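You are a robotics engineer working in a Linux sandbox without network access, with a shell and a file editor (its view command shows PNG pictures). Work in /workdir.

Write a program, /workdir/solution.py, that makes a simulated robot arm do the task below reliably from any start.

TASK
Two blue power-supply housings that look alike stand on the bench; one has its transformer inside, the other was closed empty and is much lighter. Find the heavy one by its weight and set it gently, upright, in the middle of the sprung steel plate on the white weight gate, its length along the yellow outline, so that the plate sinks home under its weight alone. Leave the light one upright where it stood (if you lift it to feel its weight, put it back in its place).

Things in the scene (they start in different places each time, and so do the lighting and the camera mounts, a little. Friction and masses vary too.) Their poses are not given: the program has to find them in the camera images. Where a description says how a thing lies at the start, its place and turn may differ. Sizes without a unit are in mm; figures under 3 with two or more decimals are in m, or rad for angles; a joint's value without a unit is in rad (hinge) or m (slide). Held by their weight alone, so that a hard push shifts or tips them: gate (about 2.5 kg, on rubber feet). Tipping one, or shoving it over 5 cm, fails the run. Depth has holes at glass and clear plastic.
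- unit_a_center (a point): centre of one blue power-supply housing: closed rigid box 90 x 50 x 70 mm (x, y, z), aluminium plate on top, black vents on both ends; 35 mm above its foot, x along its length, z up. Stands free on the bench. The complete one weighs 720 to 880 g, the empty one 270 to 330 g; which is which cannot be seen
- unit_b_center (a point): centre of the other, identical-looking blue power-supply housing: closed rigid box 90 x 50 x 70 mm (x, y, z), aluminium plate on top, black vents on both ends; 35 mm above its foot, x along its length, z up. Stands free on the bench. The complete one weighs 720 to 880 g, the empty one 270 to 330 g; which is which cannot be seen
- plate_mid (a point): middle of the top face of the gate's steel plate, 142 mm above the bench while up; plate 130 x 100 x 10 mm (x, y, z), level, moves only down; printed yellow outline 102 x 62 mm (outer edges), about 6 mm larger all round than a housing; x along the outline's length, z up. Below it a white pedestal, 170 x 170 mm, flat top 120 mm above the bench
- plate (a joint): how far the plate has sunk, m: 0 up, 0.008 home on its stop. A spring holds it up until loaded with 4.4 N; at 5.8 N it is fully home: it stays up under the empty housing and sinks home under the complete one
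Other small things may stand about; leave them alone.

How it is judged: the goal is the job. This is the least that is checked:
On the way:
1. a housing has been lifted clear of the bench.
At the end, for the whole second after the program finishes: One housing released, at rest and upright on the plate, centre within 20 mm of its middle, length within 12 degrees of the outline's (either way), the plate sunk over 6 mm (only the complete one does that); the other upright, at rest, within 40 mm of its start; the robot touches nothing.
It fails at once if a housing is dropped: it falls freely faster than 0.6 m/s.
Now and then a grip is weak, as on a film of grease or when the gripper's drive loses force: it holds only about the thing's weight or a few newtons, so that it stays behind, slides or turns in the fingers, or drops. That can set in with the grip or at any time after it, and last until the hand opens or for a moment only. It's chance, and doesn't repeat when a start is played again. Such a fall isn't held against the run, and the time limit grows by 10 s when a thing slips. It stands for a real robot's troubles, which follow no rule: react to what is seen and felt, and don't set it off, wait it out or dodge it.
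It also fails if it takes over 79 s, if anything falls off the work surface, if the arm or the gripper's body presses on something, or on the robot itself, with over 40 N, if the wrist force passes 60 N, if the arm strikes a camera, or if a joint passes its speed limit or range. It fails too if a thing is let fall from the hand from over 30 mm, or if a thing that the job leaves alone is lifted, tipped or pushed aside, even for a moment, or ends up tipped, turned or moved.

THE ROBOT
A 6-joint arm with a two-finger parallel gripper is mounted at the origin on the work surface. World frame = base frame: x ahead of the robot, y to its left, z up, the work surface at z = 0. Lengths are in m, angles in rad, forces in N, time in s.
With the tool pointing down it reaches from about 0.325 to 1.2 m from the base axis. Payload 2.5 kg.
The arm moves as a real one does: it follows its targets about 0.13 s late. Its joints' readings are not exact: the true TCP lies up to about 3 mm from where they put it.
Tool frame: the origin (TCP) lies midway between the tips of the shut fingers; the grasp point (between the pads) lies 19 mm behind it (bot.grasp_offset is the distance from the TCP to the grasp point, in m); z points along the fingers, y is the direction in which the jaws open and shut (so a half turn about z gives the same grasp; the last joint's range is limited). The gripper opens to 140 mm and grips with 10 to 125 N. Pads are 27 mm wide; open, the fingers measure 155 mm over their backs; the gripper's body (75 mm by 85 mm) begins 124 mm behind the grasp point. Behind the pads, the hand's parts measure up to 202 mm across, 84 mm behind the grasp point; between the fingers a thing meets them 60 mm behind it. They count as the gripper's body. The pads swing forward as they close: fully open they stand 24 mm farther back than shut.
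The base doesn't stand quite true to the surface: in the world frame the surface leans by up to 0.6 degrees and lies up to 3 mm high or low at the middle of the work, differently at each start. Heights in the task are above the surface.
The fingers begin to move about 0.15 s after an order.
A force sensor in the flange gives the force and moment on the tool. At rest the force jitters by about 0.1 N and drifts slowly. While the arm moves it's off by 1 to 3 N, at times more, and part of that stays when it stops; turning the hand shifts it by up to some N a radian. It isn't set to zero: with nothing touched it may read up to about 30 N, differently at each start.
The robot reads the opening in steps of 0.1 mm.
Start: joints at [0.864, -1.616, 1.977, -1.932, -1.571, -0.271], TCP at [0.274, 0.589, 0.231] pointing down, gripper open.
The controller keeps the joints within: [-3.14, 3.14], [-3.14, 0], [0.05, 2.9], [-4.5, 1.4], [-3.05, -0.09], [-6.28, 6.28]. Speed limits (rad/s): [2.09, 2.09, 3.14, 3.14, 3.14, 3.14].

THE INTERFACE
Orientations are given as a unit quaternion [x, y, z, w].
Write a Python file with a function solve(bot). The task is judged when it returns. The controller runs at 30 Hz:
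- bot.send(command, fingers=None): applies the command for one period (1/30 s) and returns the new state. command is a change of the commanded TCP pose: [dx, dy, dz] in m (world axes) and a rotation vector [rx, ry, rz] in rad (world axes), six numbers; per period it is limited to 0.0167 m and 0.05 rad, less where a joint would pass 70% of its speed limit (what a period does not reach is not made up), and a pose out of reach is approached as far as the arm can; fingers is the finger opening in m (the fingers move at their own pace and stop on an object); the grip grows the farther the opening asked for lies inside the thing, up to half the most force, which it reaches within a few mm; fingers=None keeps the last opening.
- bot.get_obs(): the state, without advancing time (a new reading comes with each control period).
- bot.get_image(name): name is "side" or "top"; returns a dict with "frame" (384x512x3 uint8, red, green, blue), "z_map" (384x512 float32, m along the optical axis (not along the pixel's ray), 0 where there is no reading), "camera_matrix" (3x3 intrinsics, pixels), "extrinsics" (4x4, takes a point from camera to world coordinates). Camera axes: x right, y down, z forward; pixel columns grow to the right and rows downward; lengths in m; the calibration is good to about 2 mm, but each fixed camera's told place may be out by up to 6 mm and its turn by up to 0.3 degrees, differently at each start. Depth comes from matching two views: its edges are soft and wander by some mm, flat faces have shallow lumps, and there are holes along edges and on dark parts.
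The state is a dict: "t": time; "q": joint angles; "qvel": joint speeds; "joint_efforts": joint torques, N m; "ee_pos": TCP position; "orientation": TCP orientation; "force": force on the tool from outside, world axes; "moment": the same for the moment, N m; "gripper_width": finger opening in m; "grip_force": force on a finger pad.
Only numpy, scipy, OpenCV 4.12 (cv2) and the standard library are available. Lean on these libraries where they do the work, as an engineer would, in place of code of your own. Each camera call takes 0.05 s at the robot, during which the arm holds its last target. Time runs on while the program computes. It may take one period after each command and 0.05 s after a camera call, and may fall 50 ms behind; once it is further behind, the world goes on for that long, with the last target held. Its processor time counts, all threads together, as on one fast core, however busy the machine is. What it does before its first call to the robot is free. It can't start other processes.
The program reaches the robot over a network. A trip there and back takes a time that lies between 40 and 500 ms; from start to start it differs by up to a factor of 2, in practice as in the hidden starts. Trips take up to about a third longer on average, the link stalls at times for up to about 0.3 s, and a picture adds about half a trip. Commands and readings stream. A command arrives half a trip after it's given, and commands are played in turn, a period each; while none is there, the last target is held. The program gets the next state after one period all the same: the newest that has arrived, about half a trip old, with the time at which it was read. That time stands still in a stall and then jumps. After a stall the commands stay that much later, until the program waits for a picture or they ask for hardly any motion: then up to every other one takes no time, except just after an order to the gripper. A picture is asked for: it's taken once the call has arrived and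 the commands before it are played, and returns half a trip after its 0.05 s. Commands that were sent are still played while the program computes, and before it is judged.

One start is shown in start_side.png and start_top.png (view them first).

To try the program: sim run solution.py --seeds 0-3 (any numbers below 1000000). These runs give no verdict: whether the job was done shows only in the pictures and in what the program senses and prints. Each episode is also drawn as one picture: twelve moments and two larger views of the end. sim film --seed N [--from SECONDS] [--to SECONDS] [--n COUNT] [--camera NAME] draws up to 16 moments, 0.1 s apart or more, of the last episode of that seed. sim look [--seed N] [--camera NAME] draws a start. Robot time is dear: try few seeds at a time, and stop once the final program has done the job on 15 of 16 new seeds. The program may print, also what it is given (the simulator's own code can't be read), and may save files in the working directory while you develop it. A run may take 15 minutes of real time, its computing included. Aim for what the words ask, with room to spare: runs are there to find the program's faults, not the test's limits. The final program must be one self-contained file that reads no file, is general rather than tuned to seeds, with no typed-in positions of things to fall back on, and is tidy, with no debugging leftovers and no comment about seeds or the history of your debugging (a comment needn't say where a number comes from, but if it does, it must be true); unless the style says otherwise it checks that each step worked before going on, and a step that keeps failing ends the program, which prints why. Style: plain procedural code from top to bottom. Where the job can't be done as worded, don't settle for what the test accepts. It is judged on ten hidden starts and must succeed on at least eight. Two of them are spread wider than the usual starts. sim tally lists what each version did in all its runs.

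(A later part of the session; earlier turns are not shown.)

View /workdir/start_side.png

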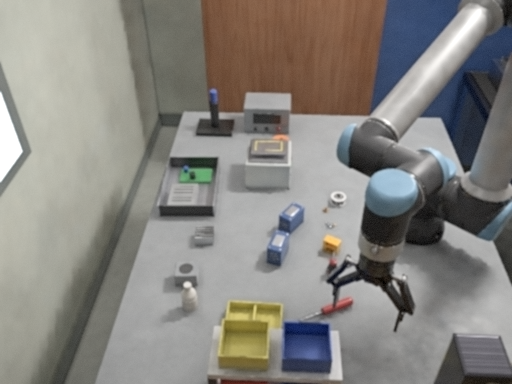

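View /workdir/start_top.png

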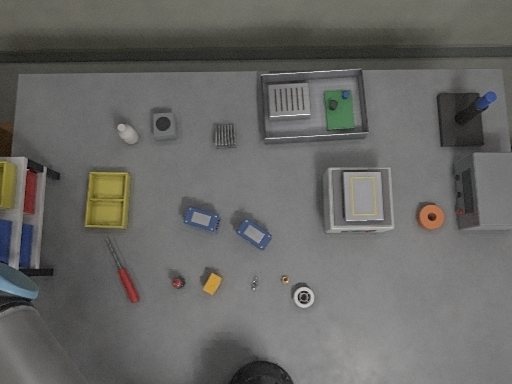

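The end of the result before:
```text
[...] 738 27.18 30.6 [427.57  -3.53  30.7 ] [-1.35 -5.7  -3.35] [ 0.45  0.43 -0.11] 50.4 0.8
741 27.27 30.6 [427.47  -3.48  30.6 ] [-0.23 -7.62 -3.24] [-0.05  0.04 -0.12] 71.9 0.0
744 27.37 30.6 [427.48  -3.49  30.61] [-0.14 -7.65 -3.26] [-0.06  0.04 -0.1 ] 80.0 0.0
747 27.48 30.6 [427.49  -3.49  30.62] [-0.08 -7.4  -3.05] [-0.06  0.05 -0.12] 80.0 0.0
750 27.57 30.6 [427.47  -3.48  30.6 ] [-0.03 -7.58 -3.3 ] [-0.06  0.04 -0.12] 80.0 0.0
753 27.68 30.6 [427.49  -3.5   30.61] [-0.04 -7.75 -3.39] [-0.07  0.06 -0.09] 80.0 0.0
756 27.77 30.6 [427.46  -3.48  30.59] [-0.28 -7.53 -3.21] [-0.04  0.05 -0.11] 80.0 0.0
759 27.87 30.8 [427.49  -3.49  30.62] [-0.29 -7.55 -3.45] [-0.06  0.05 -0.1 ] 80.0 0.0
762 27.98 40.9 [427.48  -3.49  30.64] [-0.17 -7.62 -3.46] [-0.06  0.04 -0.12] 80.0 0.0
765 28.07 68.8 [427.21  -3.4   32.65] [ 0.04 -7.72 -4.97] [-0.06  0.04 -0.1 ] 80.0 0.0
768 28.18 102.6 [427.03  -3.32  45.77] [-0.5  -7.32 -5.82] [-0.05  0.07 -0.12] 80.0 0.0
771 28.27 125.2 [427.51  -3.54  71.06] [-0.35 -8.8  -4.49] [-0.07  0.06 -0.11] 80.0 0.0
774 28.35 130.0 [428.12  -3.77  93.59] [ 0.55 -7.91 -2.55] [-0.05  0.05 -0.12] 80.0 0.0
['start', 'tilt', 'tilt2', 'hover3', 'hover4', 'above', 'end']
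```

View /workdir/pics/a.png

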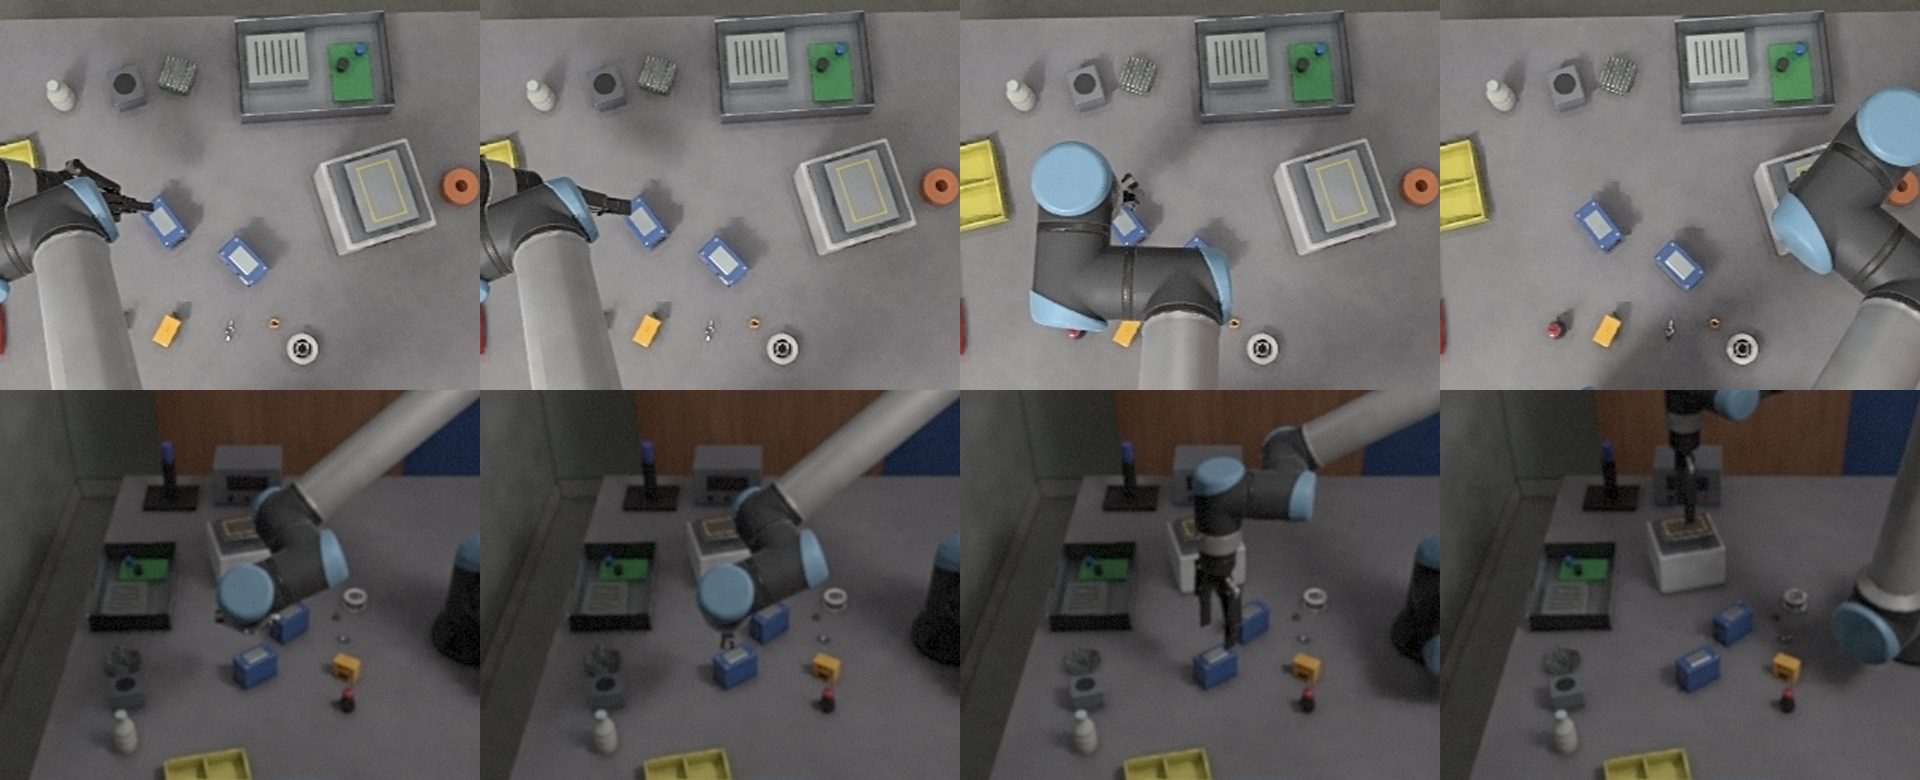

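```bash
cd /workdir; cat > l2.py <<'E'
import pickle,numpy as np,cv2
d=pickle.load(open('data/ex.pkl','rb'));P=d['pics']
z=lambda im,a,b,c,e:cv2.resize(im[a:b,c:e,::-1],(560,560),interpolation=cv2.INTER_CUBIC)
g=lambda im:(255*(im/255.)**.6).astype(np.uint8)
s=pickle.load(open('data/cap_2.pkl','rb'))['side']
s=np.mean([i['frame'] for i in s],0)
cv2.imwrite('pics/a.png',np.vstack([np.hstack([z(g(s),235,355,305,425),z(g(P['tilt']['top'][0]['frame']),155,235,140,220),z(g(P['tilt2']['top'][0]['frame']),155,235,140,220)]),np.hstack([z(g(P['hover3']['side'][0]['frame']),160,270,220,330),z(g(P['above']['side'][0]['frame']),60,170,210,320),z(g(P['end']['side'][0]['frame']),190,310,310,430)])]))
L=d['log'];np.set_printoptions(precision=2,suppress=True,linewidth=200)
for i in range(775,1100,8):l=L[i];print(i,round(l['t'],2),l['ee_pos']*1e3,l['force'])
print(np.round(np.diff([l['t'] for l in L[:200]])*30,1))
E
python l2.py
```

View /workdir/pics/a.png

```text
775 28.41 [428.42  -3.9  108.79] [-0.32 -8.05 -1.73]
783 28.67 [427.28  -3.41 135.88] [-0.35 -7.86 -5.81]
791 28.93 [428.21  -3.81 191.14] [-0.27 -7.66 -0.77]
799 29.21 [430.06  -8.85 199.43] [-1.06 -6.24 -3.4 ]
807 29.48 [448.24 -47.29 196.59] [-1.63 -6.31 -3.28]
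815 29.73 [ 481.65 -118.52  191.02] [-1.19 -6.37 -3.11]
823 30.0 [ 517.25 -195.56  184.68] [-0.75 -8.1  -3.49]
831 30.27 [ 538.18 -241.44  180.68] [-1.9  -8.47 -3.21]
839 30.54 [ 541.86 -249.47  180.  ] [-2.19 -7.36 -3.09]
847 31.3 [ 541.99 -249.71  180.01] [-2.3  -7.35 -3.06]
855 31.56 [ 542.   -249.69  179.99] [-2.15 -7.2  -2.96]
863 31.83 [ 542.   -249.71  179.41] [-2.52 -7.04 -2.78]
871 32.09 [ 542.   -249.69  177.42] [-2.51 -7.36 -2.89]
879 32.37 [ 542.01 -249.7   175.28] [-2.33 -7.45 -3.01]
887 32.61 [ 541.99 -249.7   173.35] [-2.57 -7.71 -2.7 ]
895 32.89 [ 541.98 -249.71  171.08] [-2.34 -7.55 -2.49]
903 33.17 [ 541.99 -249.71  168.88] [-2.53 -7.67 -2.62]
911 33.43 [ 542.02 -249.7   166.77] [-2.56 -7.62 -2.67]
919 33.68 [ 541.98 -249.69  164.73] [-2.31 -7.85 -2.65]
927 33.96 [ 542.   -249.72  162.58] [-2.25 -7.85 -2.91]
935 34.23 [ 542.   -249.69  160.35] [-2.44 -7.86 -2.67]
943 34.5 [ 541.98 -249.7   158.22] [-2.05 -7.8  -2.65]
951 34.77 [ 541.98 -249.7   156.09] [-2.37 -7.76 -2.94]
959 35.03 [ 541.99 -249.69  153.94] [-2.47 -7.85 -2.7 ]
967 35.3 [ 541.99 -249.69  151.83] [-2.39 -7.53 -2.69]
975 35.56 [ 542.   -249.7   149.75] [-2.33 -7.83 -2.6 ]
983 35.83 [ 541.98 -249.69  147.62] [-2.44 -7.31 -2.59]
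991 36.08 [ 541.99 -249.68  145.55] [-2.36 -7.8  -2.67]
999 36.37 [ 542.   -249.7   143.31] [-2.66 -7.97 -2.68]
1007 36.62 [ 541.99 -249.69  141.22] [-2.47 -7.68 -2.86]
1015 36.89 [ 541.95 -249.67  139.79] [-2.53 -7.85 -2.77]
1023 37.17 [ 541.99 -249.7   139.75] [-2.33 -7.79 -2.56]
1031 37.43 [ 542.   -249.71  139.76] [-2.56 -7.9  -2.7 ]
1039 37.69 [ 541.97 -249.68  139.73] [-2.14 -8.06 -2.8 ]
1047 37.97 [ 541.98 -249.71  139.75] [-2.46 -7.88 -2.79]
1055 38.23 [ 541.99 -249.68  139.74] [-2.09 -7.81 -2.9 ]
1063 38.5 [ 541.64 -249.43  154.52] [-2.01 -7.67 -5.2 ]
1071 38.77 [ 542.41 -250.08  228.25] [-2.41 -7.56 -2.08]
1079 38.92 [ 542.6  -250.21  271.73] [-2.82 -7.63 -2.14]
1087 39.3 [ 542.01 -249.71  299.37] [-2.53 -7.6  -3.15]
1095 39.57 [ 541.38 -247.86  299.99] [-2.3  -7.82 -3.2 ]
[ 1.   1.   1.   1.   0.7  1.3  0.5  1.2  1.3  0.2  1.8 17.5  1.7  1.   1.   1.   1.   1.   1.   1.   0.7  1.2  1.   1.   1.   1.   0.7  0.   2.3  1.   1.   1.   1.   0.7  1.   1.3  0.8  1.3  1.
  1.   0.7  1.3  0.7  1.3  0.7  1.   1.3  0.7  1.2  1.   1.   0.7  1.   1.   1.2  1.   0.7  0.5  1.5  1.3  0.7  1.   1.   1.2  0.7  1.   1.2  1.   1.   1.   1.   1.   0.7  1.   1.3  1.   1.   1.
  1.   0.7  1.3  1.   1.   0.5  1.5  1.   1.   1.   1.   1.   0.7  0.7  1.3  1.   0.7  1.5  1.   1.   1.   0.7  1.3  0.7  1.2  1.   0.8  1.2  0.8  1.3  1.   1.   1.   1.   1.   0.7  0.8 15.7  1.2
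  1.   0.8  1.   1.   1.   1.2  1.   1.   1.   0.3  1.5  1.2  0.8  1.3  1.   0.7  1.3  0.5  1.5  1.   1.   1.   0.8  0.5  1.8  1.   1.   0.8  1.3  1.   0.7  1.3  1.   1.   0.7  1.2  1.   1.   0.2
  1.8  1.   0.7  1.3  1.   1.   0.7  1.3  1.   1.   1.   1.   0.8  1.3  1.   0.7  0.8  1.5  1.   0.7  1.2  0.7  1.3  1.   1.   0.7  1.   1.   1.3  1.   1.   1.   1.   0.8  1.   1.2  1.   1.   0.5
 16.7  0.8  1.3  1.2]
```

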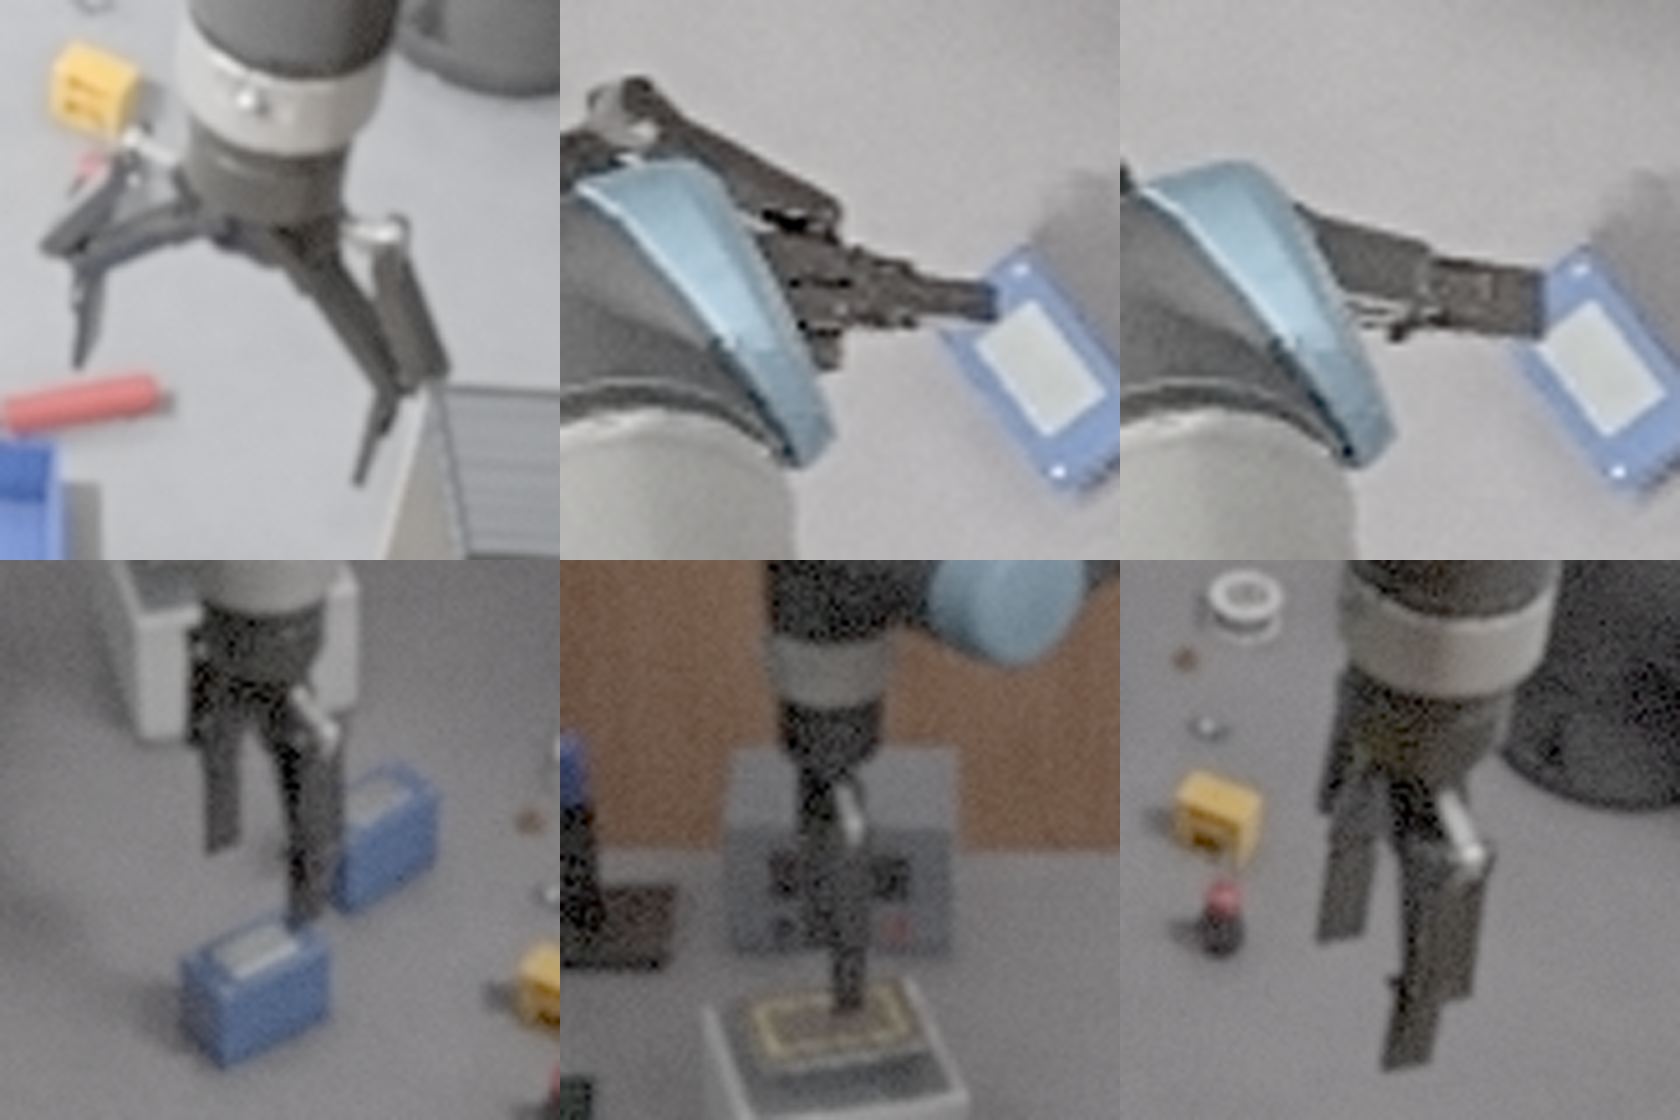

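```bash
cd /workdir; cat > solution.py <<'E'
"""Weigh the two housings in the hand and set the heavy one on the gate's plate.

Lengths are in m, forces in N, angles in rad. A planar pose is [x, y, yaw].
"""
import itertools

import cv2
import numpy as np
from scipy import ndimage, optimize
from scipy.spatial.transform import Rotation

RATE = 30
UP = np.array([0.0, 0.0, 1.0])

HOUSING = np.array([0.090, 0.050, 0.070])
LABEL = np.array([0.050, 0.030])        # aluminium plate on a housing's top
PLATE = np.array([0.130, 0.100])
OUTLINE = np.array([0.102, 0.062])
PLATE_HEIGHT = 0.142
PLATE_STROKE = 0.008
GATE_BERTH = 0.22                       # nearer to the gate than this, travel above the plate
PAD_WIDTH, PAD_THICKNESS = 0.027, 0.0075

SURELY_HEAVY = 6.0                      # the housings weigh about 3 N and 8 N
FIRM_GRIP = 45.0                        # a sound grip reads about 62 N
BUMP = 14.0                             # change of force that means a collision
TEST_LIFT = 0.010
HOVER = 0.05                            # fingertips over a housing's top before going down
TRAVEL_Z = 0.25
TRIES = 4


class StepFailed(Exception):
    """A step cannot be done; the message says why."""


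# ---------------------------------------------------------------- seeing

def turn2d(yaw):
    return np.array([[np.cos(yaw), -np.sin(yaw)], [np.sin(yaw), np.cos(yaw)]])


def half_turn_wrap(angle):
    return (angle + np.pi / 2) % np.pi - np.pi / 2


def grid(size, step=0.002):
    """Points that fill a rectangle about the origin, shaped (rows, columns, 2)."""
    axes = [np.linspace(-s / 2, s / 2, round(s / step) + 1) for s in size]
    return np.stack(np.meshgrid(*axes), -1)


def soft_rectangle(points, size):
    """1 inside a centred rectangle and 0 outside, blurred as the camera blurs it."""
    return np.prod(np.clip((size / 2 - abs(points)) / 0.005 + 0.5, 0, 1), -1)


def make_view(images, shift):
    """Merge pictures of a still scene into colour, world points and height over the bench."""
    K, T = images[0]["camera_matrix"], images[0]["extrinsics"].copy()
    T[:2, 3] += shift
    rgb = np.mean([im["frame"] for im in images], 0, dtype=np.float32)
    depths = np.array([im["z_map"] for im in images])
    z = depths.sum(0) / np.maximum((depths > 0).sum(0), 1)
    v, u = np.indices(z.shape)
    xyz = np.stack([(u - K[0, 2]) / K[0, 0] * z, (v - K[1, 2]) / K[1, 1] * z, z], -1)
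    xyz = xyz @ T[:3, :3].T + T[:3, 3]

    low = xyz[abs(xyz[..., 2]) < 0.03][::7]
    design = np.c_[low[:, :2], np.ones(len(low))]
    keep = np.ones(len(low), bool)
    for tolerance in (0.012, 0.006, 0.006):
        plane = np.linalg.lstsq(design[keep], low[keep, 2], rcond=None)[0]
        keep = abs(design @ plane - low[:, 2]) < tolerance
    height = np.where(z > 0, xyz[..., 2] - xyz[..., :2] @ plane[:2] - plane[2], -1.0)

    red, green, blue = np.moveaxis(rgb, -1, 0)
    return {"K": K, "T": T, "xyz": xyz, "plane": plane, "height": height,
            "grey": rgb.mean(-1), "blue": (blue - red) / (blue + red + 20),
            "yellow": (red + green) / 2 - blue}


def bench_z(view, xy):
    return xy @ view["plane"][:2] + view["plane"][2]


def project(view, xy, height):
    """Pixels (column, row) of points at a height over the bench."""
    points = np.concatenate([xy, (bench_z(view, xy) + height)[..., None]], -1)
    rays = (points - view["T"][:3, 3]) @ view["T"][:3, :3] @ view["K"].T
    return rays[..., :2] / rays[..., 2:]


def sample(view, picture, xy, height, order=1):
    pixels = project(view, xy, height)
    return ndimage.map_coordinates(picture, [pixels[..., 1], pixels[..., 0]],
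                                   order=order, mode="nearest")


def placed(pose, points):
    return pose[:2] + points @ turn2d(pose[2]).T


def level_faces(view, height, size):
    """Rough poses of level faces of about this size at about this height."""
    level = ndimage.binary_closing(abs(view["height"] - height) < 0.012)
    rim = 0.010
    pixel = (view["T"][2, 3] - height) / view["K"][0, 0]
    inner = cv2.distanceTransform(level.astype(np.uint8), cv2.DIST_L2, 5) > rim / pixel + 0.5
    labels, _ = ndimage.label(inner)
    labels[abs(view["height"] - height) > 0.012] = 0
    poses = []
    for k in np.flatnonzero(np.bincount(labels.ravel())[1:] > 50) + 1:
        centre, sides, angle = cv2.minAreaRect(view["xyz"][labels == k, :2].astype(np.float32))
        if np.all(abs(np.sort(sides)[::-1] + 2 * rim - size) < 0.022):
            poses.append(np.array([*centre, np.radians(angle + 90 * (sides[1] > sides[0]))]))
    return poses


def fit_pattern(view, picture, height, points, pattern, guess):
    """The pose at which a level pattern best matches the picture, and the correlation there."""
    pattern = (pattern - pattern.mean()) / pattern.std()

    def mismatch(pose):
        seen = sample(view, picture, placed(pose, points), height)
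        return -np.mean(seen * pattern) / (seen.std() + 1e-9)

    simplex = np.vstack([guess, guess + np.diag([0.003, 0.003, 0.08])])
    best = optimize.minimize(mismatch, guess, method="Nelder-Mead",
                             options={"initial_simplex": simplex, "xatol": 5e-4})
    return best.x, -best.fun


def find_plate(view):
    """Pose of the yellow outline, or None."""
    points = grid(OUTLINE + 0.014)
    line = soft_rectangle(points, OUTLINE) - soft_rectangle(points, OUTLINE - 0.008)
    fits = [fit_pattern(view, view["yellow"], PLATE_HEIGHT, points, line, guess)
            for guess in level_faces(view, PLATE_HEIGHT - 0.001, PLATE)]
    pose, match = max(fits, key=lambda fit: fit[1], default=(None, 0))
    return pose if match > 0.4 else None


def find_upright(view, floor):
    """Housings that stand upright on a floor of this height: blue tops with a label."""
    top = floor + HOUSING[2]
    points = grid(LABEL + 0.014)
    label = soft_rectangle(points, LABEL)
    found = []
    for guess in level_faces(view, top, HOUSING[:2]):
        pose, match = fit_pattern(view, -view["blue"], top, points, label, guess)
        blue = sample(view, view["blue"], placed(pose, points), top)
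        if match > 0.75 and blue[label == 0].mean() - blue[label == 1].mean() > 0.03:
            found.append({"pose": pose, "size": HOUSING, "floor": floor})
    return found


def plate_sinkage(before, after, plate):
    """How far the plate's rim has gone down between two views."""
    points = grid(PLATE - 0.014)
    rim = placed(plate, points[soft_rectangle(points, OUTLINE) == 0])
    old, new = (sample(view, view["height"], rim, PLATE_HEIGHT, order=0) for view in (before, after))
    seen = (abs(old - PLATE_HEIGHT) < 0.015) & (abs(new - PLATE_HEIGHT) < 0.015)
    return np.median((old - new)[seen]) if seen.any() else 0.0


def obstacles(view, unit):
    """Points (x, y, height) of all that stands on the bench except this housing and the arm."""
    height = view["height"]
    corners = placed(unit["pose"], np.array([[1, 1], [1, -1], [-1, 1], [-1, -1]]) * unit["size"][:2] / 2)
    pixels = np.vstack([project(view, corners, unit["floor"] + h) for h in (0, unit["size"][2])])
    own = np.zeros(height.shape, np.uint8)
    cv2.fillConvexPoly(own, cv2.convexHull(np.rint(pixels).astype(np.int32)), 1)
    ignored = ndimage.maximum_filter(own, 7) | ndimage.maximum_filter(height > 0.35, 17)
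    smeared_edge = height < ndimage.maximum_filter(height, 3) - 0.015
    solid = (height > 0.010) & (ignored == 0) & ~smeared_edge
    return np.c_[view["xyz"][solid, :2], height[solid]]


def open_spot(view, near, height):
    """A point close to `near` that, at this height, the camera sees against bare bench."""
    bare = abs(ndimage.median_filter(view["height"], 3)) < 0.008
    bare &= view["grey"] > 0.6 * np.median(view["grey"][bare])
    room = cv2.distanceTransform(bare.astype(np.uint8), cv2.DIST_L2, 5)
    spots = near + grid([0.3, 0.4], 0.01).reshape(-1, 2)
    spots = spots[np.linalg.norm(spots, axis=1) > 0.48]
    merit = np.minimum(sample(view, room, spots, height), 22) - 30 * np.linalg.norm(spots - near, axis=1)
    return spots[np.argmax(merit)]


def fingertip_shift(background, view, state):
    """Told minus seen place of the shut fingertips, or None if they are not recognised."""
    tcp, hand = state["ee_pos"], Rotation.from_quat(state["orientation"])
    box = itertools.product([-PAD_WIDTH / 2, PAD_WIDTH / 2], [-PAD_THICKNESS, PAD_THICKNESS], [-0.06, 0])
    corners = hand.apply(list(box))
    sight = tcp - view["T"][:3, 3]
    shadow = corners[:, :2] - np.outer(corners[:, 2], sight[:2] / sight[2])

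    step, window, reach = 0.0005, 0.046, 0.022
    pattern = np.zeros(grid([window, window], step).shape[:2], np.uint8)
    cv2.fillConvexPoly(pattern, cv2.convexHull(np.rint((shadow + window / 2) / step).astype(np.int32)), 1)
    pattern = cv2.GaussianBlur(pattern.astype(np.float32), None, 3)
    darkening = -np.clip(view["grey"] / (background["grey"] + 1), 0, 1.2)
    seen = sample(background, darkening, tcp[:2] + grid([window + 2 * reach] * 2, step), tcp[2])
    _, match, _, at = cv2.minMaxLoc(cv2.matchTemplate(seen, pattern, cv2.TM_CCOEFF_NORMED))
    return reach - np.array(at) * step if match > 0.8 else None


# ---------------------------------------------------------------- moving

def step(arm, pos=None, hand=None):
    """Command a pose for one period; without one, hold the last."""
    pos = arm["pos"] if pos is None else pos
    hand = arm["hand"] if hand is None else hand
    change = np.r_[pos - arm["pos"], (hand * arm["hand"].inv()).as_rotvec()]
    arm.update(pos=pos, hand=hand, state=arm["bot"].send(change, arm["fingers"]))
    return arm["state"]


def wait_until(arm, done, seconds):
    for _ in range(round(seconds * RATE)):
        if done(step(arm)):
            return True
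    return False


def move(arm, pos, hand=None, speed=0.35, least=0.4, stop=None):
    """A smooth straight move. Brakes and returns False when stop(state) becomes true."""
    start, start_hand = arm["pos"], arm["hand"]
    way = np.asarray(pos) - start
    turn = np.zeros(3) if hand is None else (hand * start_hand.inv()).as_rotvec()
    seconds = max(np.pi / 2 * max(np.linalg.norm(way) / speed, np.linalg.norm(turn) / 1.1), least)
    phase, pace, braking = 0.0, 1.0, False
    while phase < 1 and pace > 0:
        phase = min(phase + pace / (seconds * RATE), 1)
        share = (1 - np.cos(np.pi * phase)) / 2
        state = step(arm, start + share * way, Rotation.from_rotvec(share * turn) * start_hand)
        braking = braking or (stop is not None and stop(state))
        pace -= 0.25 * braking
    return not braking


def settle(arm):
    """Wait for the arm to rest at its commanded pose, making up any motion it has left out."""
    pos, hand = arm["pos"], arm["hand"]

    def arrived(state):
        turn = (Rotation.from_quat(state["orientation"]) * hand.inv()).magnitude()
        return (np.linalg.norm(state["ee_pos"] - pos) < 0.001 and turn < 0.006
                and abs(state["qvel"]).max() < 0.015)

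    for _ in range(2):
        if wait_until(arm, arrived, 1.5):
            return
        arm.update(pos=arm["state"]["ee_pos"], hand=Rotation.from_quat(arm["state"]["orientation"]))
        move(arm, pos, hand, speed=0.1)
    raise StepFailed(f"the arm does not reach {np.round(pos, 3)}")


def move_to_height(arm, z, **options):
    return move(arm, np.r_[arm["pos"][:2], z], **options)


def pointing_down(arm, yaw):
    """The hand pointing down with its x axis along yaw, whichever way round is nearer."""
    hands = [Rotation.from_euler("xz", [np.pi, yaw + flip]) for flip in (0, np.pi)]
    return min(hands, key=lambda hand: (hand * arm["hand"].inv()).magnitude())


def mean_force(arm, seconds=0.3):
    return np.mean([step(arm)["force"] for _ in range(round(seconds * RATE))], 0)


def lower_until_touch(arm, lowest, lead, limit):
    """Go down until the upward force passes `limit`; returns the height there, or None.

    The command stays within `lead` of the measured height, which bounds the contact force
    however late the readings are.
    """
    free_z = arm["state"]["ee_pos"][2]
    for _ in range(12 * RATE):
        z = max(arm["pos"][2] - lead / 5, min(free_z - lead, arm["pos"][2]), lowest)
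        state = step(arm, np.r_[arm["pos"][:2], z])
        if state["force"][2] > limit:
            step(arm, np.r_[arm["pos"][:2], state["ee_pos"][2]])
            return free_z
        free_z = state["ee_pos"][2]
        if free_z < lowest + 0.0005:
            break
    return None


def open_fingers(arm, opening):
    arm["fingers"] = opening
    if not wait_until(arm, lambda state: abs(state["gripper_width"] - opening) < 0.002, 2.5):
        raise StepFailed("the fingers do not open")


def look(arm, count=3):
    settle(arm)
    return [arm["bot"].get_image("top") for _ in range(count)]


def look_from_aside(arm):
    """Take the hand up and back to where it started, out of the camera's way, and look."""
    if arm["pos"][2] < TRAVEL_Z:
        move_to_height(arm, TRAVEL_Z + 0.03)
    if np.linalg.norm(arm["pos"][:2] - arm["aside"][:2]) > 0.01:
        move(arm, arm["aside"], speed=0.42)
    return look(arm)


def calibrate(arm, view, near):
    """Show the camera the fingertips; returns the shift that brings it in line with the hand."""
    height = 0.20
    arm["fingers"] = 0.001
    for tilt in (0.7, 0.85):
        hand = Rotation.from_euler("x", tilt) * pointing_down(arm, 0.0)
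        move(arm, np.r_[open_spot(view, near, height), height], hand)
        shown = make_view(look(arm, 2), np.zeros(2))
        shift = fingertip_shift(view, shown, step(arm))
        if shift is not None:
            return shift
        near = near + [0.0, 0.08]
    raise StepFailed("the top camera does not recognise the fingertips")


# ---------------------------------------------------------------- handling

def finger_room(points, pose, z, opening):
    """Least distance from obstacle points to the hand as it comes straight down to this pose."""
    local = abs((points[:, :2] - pose[:2]) @ turn2d(pose[2]))
    tip = z + 0.024 * (opening / 0.14) ** 2
    parts = [(PAD_WIDTH / 2, opening / 2 + PAD_THICKNESS, tip),
             (PAD_WIDTH / 2, opening / 2 + 0.016, tip + 0.038),
             (0.020, max(opening / 2 + 0.032, 0.07), tip + 0.070),
             (0.060, 0.060, z + 0.140)]
    return min(np.max([local[:, 0] - x, local[:, 1] - y, bottom - points[:, 2]], 0).min(initial=1.0)
               for x, y, bottom in parts)


def plan_grip(view, unit):
    """The grip from above that leaves the fingers most room, preferring a low, centred one."""
    points = obstacles(view, unit)
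    near = points[np.linalg.norm(points[:, :2] - unit["pose"][:2], axis=1) < 0.17]
    grips = []
    for across, z, offset, gap in itertools.product(
            (1, 0), (0.020, unit["size"][2] - 0.030), (0, -0.01, 0.01, -0.02, 0.02), (0.014, 0.010, 0.006)):
        if abs(offset) > unit["size"][1 - across] / 2 - 0.014:
            continue
        yaw = unit["pose"][2] + (1 - across) * np.pi / 2
        pose = np.r_[unit["pose"][:2] + turn2d(yaw)[:, 0] * offset, yaw]
        width = unit["size"][across]
        room = finger_room(near, pose, unit["floor"] + z, width + 2 * gap)
        merit = min(room, gap) - 0.003 * (1 - across) - 0.15 * z - 0.2 * abs(offset)
        grips.append({"pose": pose, "depth": z, "width": width, "opening": width + 2 * gap,
                      "room": room, "merit": merit})
    grip = max(grips, key=lambda grip: grip["merit"])
    if grip["room"] < -0.002:
        raise StepFailed("there is no room for the fingers beside a housing")
    return {**grip, "unit": unit, "obstacles": points,
            "z": bench_z(view, grip["pose"][:2]) - view["bias"] + unit["floor"] + grip["depth"]}


def highest_on_way(points, start, end, radius):
    """Height of the tallest obstacle within `radius` of a straight way."""
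    way = end - start
    along = np.clip((points[:, :2] - start) @ way / (way @ way + 1e-9), 0, 1)
    near = np.linalg.norm(points[:, :2] - start - np.outer(along, way), axis=1) < radius
    return points[near, 2].max(initial=0.0)


def reach_for(arm, grip):
    """Bring the open fingers down round the housing."""
    xy, unit = grip["pose"][:2], grip["unit"]
    over = max(highest_on_way(grip["obstacles"], arm["pos"][:2], xy, 0.08),
               unit["floor"] + unit["size"][2]) + HOVER
    if arm["pos"][2] < over - 0.01:
        move_to_height(arm, over)
    arm["fingers"] = grip["opening"]
    move(arm, np.r_[xy, over], pointing_down(arm, grip["pose"][2]))
    settle(arm)
    open_fingers(arm, grip["opening"])
    free = arm["state"]["force"]
    if not move_to_height(arm, grip["z"], speed=0.12,
                          stop=lambda state: state["force"][2] - free[2] > 8):
        move_to_height(arm, over)
        raise StepFailed("the fingers met something on their way down")
    settle(arm)


def holds(state, grip):
    return abs(state["gripper_width"] - grip["width"]) < 0.005


def holds_firmly(state, grip):
    return holds(state, grip) and state["grip_force"] > FIRM_GRIP


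def set_down(arm, grip, lowest):
    """Lower the housing to a hard floor and let go; returns the height at which it touched."""
    touch = lower_until_touch(arm, lowest, 0.0018, mean_force(arm, 0.1)[2] + 2.5)
    open_fingers(arm, grip["opening"])
    return lowest if touch is None else touch


def lift_and_weigh(arm, grip, enough):
    """Grip and lift the housing between the open fingers; returns its weight.

    It stays in the hand if it weighs more than `enough`, else it is put back and released.
    A grip that is weak or lets the housing slide is opened and made anew.
    """
    lift = TEST_LIFT + PLATE_STROKE * (grip["unit"]["floor"] > 0)
    for _ in range(TRIES):
        empty = mean_force(arm)
        arm["fingers"] = grip["width"] - 0.015
        if wait_until(arm, lambda state: holds_firmly(state, grip), 1.5):
            mean_force(arm, 0.15)
            move_to_height(arm, grip["z"] + lift, least=0.7)
            settle(arm)
            weight = empty[2] - mean_force(arm, 0.4)[2]
            firm = holds_firmly(arm["state"], grip)
            if firm and weight > enough:
                return weight
            slid = set_down(arm, grip, grip["z"] + 0.0003) - grip["z"]
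            if firm and slid < 0.003 and weight > 1.5:
                return weight
        print("the grip is weak or has slipped: gripping again")
        open_fingers(arm, grip["opening"])
        move_to_height(arm, grip["z"], speed=0.05)
        settle(arm)
    raise StepFailed("no grip holds the housing")


def pick_heavy(arm, view, units):
    """Weigh the housings in turn until the heavy one is in the hand; returns its index and grip."""
    enough = SURELY_HEAVY
    for attempt in range(TRIES):
        index = attempt % 2
        grip = plan_grip(view, units[index])
        reach_for(arm, grip)
        weight = lift_and_weigh(arm, grip, enough)
        print(f"housing {index + 1} weighs {weight:.1f} N")
        if weight > enough:
            return index, grip
        enough = np.clip(weight + 2.0, SURELY_HEAVY - 1.0, SURELY_HEAVY)
    raise StepFailed("neither housing weighs as much as a complete one")


def carry_to_plate(arm, view, grip, plate):
    """Carry the housing over the plate, low for as long as it can be; False if it is lost."""
    unit = grip["unit"]
    hand = pointing_down(arm, plate[2] + grip["pose"][2] - unit["pose"][2])
    lever = (hand * arm["hand"].inv()).apply(np.r_[grip["pose"][:2] - unit["pose"][:2], 0])
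    start, goal = arm["pos"][:2], plate[:2] + lever[:2]
    distance = np.linalg.norm(goal - start)
    stage = start + (goal - start) * max(1 - GATE_BERTH / distance, 0)
    foot = grip["z"] - unit["floor"]
    low = foot + max(highest_on_way(grip["obstacles"], start, stage, 0.075), unit["floor"]) + 0.025
    high = bench_z(view, goal) - view["bias"] + grip["depth"] + PLATE_HEIGHT + 0.035
    loaded = arm["state"]["force"]

    def trouble(state):
        return not holds(state, grip) or np.linalg.norm(state["force"] - loaded) > BUMP

    legs = [(start, low, None), (stage, low, hand), (stage, high, None), (goal, high, None)]
    return all(move(arm, np.r_[xy, z], turn, stop=trouble) for xy, z, turn in legs)


def seat_on_plate(arm, grip):
    """Lower the housing until the plate's spring carries it, then leave the rest to its weight."""
    settle(arm)
    lowest = arm["pos"][2] - 0.055
    hanging = mean_force(arm, 0.2)[2]
    for _ in range(TRIES):
        touch = lower_until_touch(arm, lowest, 0.004, hanging + 2.5)
        if not holds(arm["state"], grip):
            return
        if touch is None:
            break
        lower_until_touch(arm, touch - PLATE_STROKE + 0.002, 0.0018, hanging + 7.0)
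        if mean_force(arm, 0.2)[2] > hanging + 3.0:
            return
    raise StepFailed("the plate is not felt under the housing")


# ---------------------------------------------------------------- the job

def do_job(bot):
    state = bot.get_obs()
    arm = {"bot": bot, "state": state, "pos": state["ee_pos"], "fingers": None,
           "hand": Rotation.from_quat(state["orientation"]), "aside": state["ee_pos"] + 0.08 * UP}

    # Find the housings and the plate.
    move(arm, arm["aside"])
    for _ in range(TRIES):
        images = look(arm)
        view = make_view(images, np.zeros(2))
        units, plate = find_upright(view, 0.0), find_plate(view)
        if len(units) == 2 and plate is not None:
            break
    else:
        raise StepFailed(f"{len(units)} housings and {int(plate is not None)} plate seen")

    # Correct the camera's told place by where it sees the fingertips.
    middle = np.mean([plate[:2]] + [unit["pose"][:2] for unit in units], 0)
    shift = calibrate(arm, view, middle)
    for pose in [plate] + [unit["pose"] for unit in units]:
        pose[:2] += shift
    view = first_view = make_view(images, shift)
    bias = view["bias"] = bench_z(view, middle)

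    # Weigh them.
    units.sort(key=lambda unit: np.linalg.norm(unit["pose"][:2] - arm["pos"][:2]))
    index, grip = pick_heavy(arm, view, units)
    light = units[1 - index]

    # Put the heavy one on the plate and look; fetch it again if it is not where it belongs.
    for _ in range(TRIES):
        if carry_to_plate(arm, view, grip, plate):
            seat_on_plate(arm, grip)
        open_fingers(arm, grip["opening"])
        view = make_view(look_from_aside(arm), shift)
        view["bias"] = bias
        units = find_upright(view, 0.0) + find_upright(view, PLATE_HEIGHT - PLATE_STROKE)
        units.sort(key=lambda unit: np.linalg.norm(unit["pose"][:2] - light["pose"][:2]))
        if len(units) < 2:
            raise StepFailed("a housing is not to be seen upright")
        heavy = units[-1]
        off = np.linalg.norm(heavy["pose"][:2] - plate[:2])
        skew = abs(half_turn_wrap(heavy["pose"][2] - plate[2]))
        sunk = plate_sinkage(first_view, view, plate)
        moved = np.linalg.norm(units[0]["pose"][:2] - light["pose"][:2])
        print(f"off {off*1e3:.1f} mm, skew {np.degrees(skew):.1f}, sunk {sunk*1e3:.1f}, light moved {moved*1e3:.1f}, shift {shift*1e3}")
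        if off < 0.006 and skew < 0.07:
            return
        grip = plan_grip(view, heavy)
        reach_for(arm, grip)
        if lift_and_weigh(arm, grip, 5.0) <= 5.0:
            raise StepFailed("the housing fetched again is not the heavy one")
    raise StepFailed("the housing does not stay on the plate")


def solve(bot):
    try:
        do_job(bot)
    except StepFailed as failure:
        print(f"stopped: {failure}")
E
cat > t2.py <<'E'
from solution import *
import pickle,time
np.set_printoptions(precision=4,suppress=True)
for k in range(8):
    d=pickle.load(open(f'data/cap_{k}.pkl','rb'));t=time.time()
    v=make_view(d['top'],np.zeros(2));v['bias']=0;U=find_upright(v,0);P=find_plate(v);t1=time.time()
    print(k,P,open_spot(v,np.mean([P[:2]]+[u['pose'][:2] for u in U],0),.2),round(t1-t,3),round(time.time()-t1,3))
    for u in U:
        t=time.time();g=plan_grip(v,u);print('   ',u['pose'],g['pose']-u['pose'],g['depth'],g['opening'],round(g['room'],4),round(time.time()-t,3))
d=pickle.load(open('data/ex.pkl','rb'))['pics']
print(fingertip_shift(make_view(d['start']['top'],0),make_view(d['tilt2']['top'],0),d['tilt2']['obs']))
E
python t2.py
cat > wrap.txt <<'E'


_solve = solve
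def solve(bot):
    import pickle, os, time
    log = []; imgs = []
    class P:
        grasp_offset = bot.grasp_offset
        def get_obs(s): return bot.get_obs()
        def send(s, c, f=None):
            o = bot.send(c, f); log.append(dict(o, c=np.array(c), f=f)); return o
        def get_image(s, n):
            im = bot.get_image(n); imgs.append((len(log), n, im)); return im
    g = globals()
    for n in ('plan_grip','reach_for','lift_and_weigh','carry_to_plate','seat_on_plate','set_down','look_from_aside','calibrate','stand_up'):
        if n in g:
            def w(f=g[n], n=n):
                def h(*a, **k):
                    i = len(log); r = f(*a, **k); marks.append((n, i, len(log), {x: r[x] for x in ('depth','opening','room','width')} if n=='plan_grip' else r if n!='look_from_aside' else None)); return r
                return h
            g[n] = w()
    marks = []
    try: _solve(P())
    finally:
        os.makedirs('/workdir/logs', exist_ok=True)
        k = len(os.listdir('/workdir/logs'))
        pickle.dump(dict(log=log, imgs=imgs, marks=marks), open('/workdir/logs/%d.pkl' % k, 'wb'))
        print('log', k, [(m[0][:6], round(log[min(m[2],len(log)-1)]['t'],1)) for m in marks if m[0]!='plan_grip'], [(m[3]['width'],round(m[3]['depth'],3),round(m[3]['room'],3)) for m in marks if m[0]=='plan_grip'])
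E
```

```text
0 [ 0.5325 -0.2176  2.8976] [0.4952 0.0969] 0.063 0.024
    [0.625  0.1028 1.815 ] [0. 0. 0.] 0.02 0.078 0.0794 0.012
    [0.5081 0.3755 2.4792] [0. 0. 0.] 0.02 0.078 0.019 0.013
1 [ 0.542  -0.2497  0.27  ] [ 0.5011 -0.0356] 0.058 0.023
    [0.5036 0.1463 0.644 ] [0. 0. 0.] 0.02 0.078 0.0823 0.013
    [ 0.4275 -0.0035  0.7711] [0. 0. 0.] 0.02 0.078 0.0556 0.013
2 [ 0.4597 -0.2142  0.0488] [0.5509 0.0435] 0.056 0.024
    [0.6059 0.3355 0.4433] [0. 0. 0.] 0.02 0.078 0.0232 0.014
    [0.4971 0.1291 2.8346] [0. 0. 0.] 0.02 0.078 0.1132 0.013
3 [ 0.585  -0.3087  2.8474] [0.5203 0.0194] 0.047 0.024
    [0.4934 0.1156 0.2049] [0. 0. 0.] 0.02 0.078 0.0464 0.013
    [0.4826 0.2812 2.6309] [0. 0. 0.] 0.02 0.078 0.0555 0.013
4 [ 0.5819 -0.2791  2.885 ] [0.5234 0.0239] 0.045 0.024
    [0.4943 0.3905 2.3517] [0. 0. 0.] 0.02 0.078 0.0407 0.016
    [0.4941 0.1103 0.3634] [0. 0. 0.] 0.02 0.078 0.1128 0.016
5 [ 0.5157 -0.2618  3.0076] [ 0.5404 -0.0647] 0.064 0.024
    [0.5205 0.0092 0.4758] [0. 0. 0.] 0.02 0.078 1.0 0.013
    [0.4951 0.2984 1.6042] [0. 0. 0.] 0.02 0.078 0.0776 0.017
6 [ 0.4347 -0.2143  3.0722] [0.5348 0.0232] 0.046 0.025
    [0.6267 0.2126 2.1396] [0. 0. 0.] 0.02 0.078 0.0258 0.014
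    [0.513  0.1312 2.7541] [0. 0. 0.] 0.02 0.078 0.0342 0.016
7 [ 0.5624 -0.1279  2.9796] [0.4901 0.0686] 0.063 0.026
    [0.4663 0.2133 2.6291] [0. 0. 0.] 0.02 0.078 0.0128 0.014
    [0.4116 0.1205 1.8212] [0. 0. 0.] 0.02 0.078 0.0243 0.014
[ 0.0045 -0.011 ]
```

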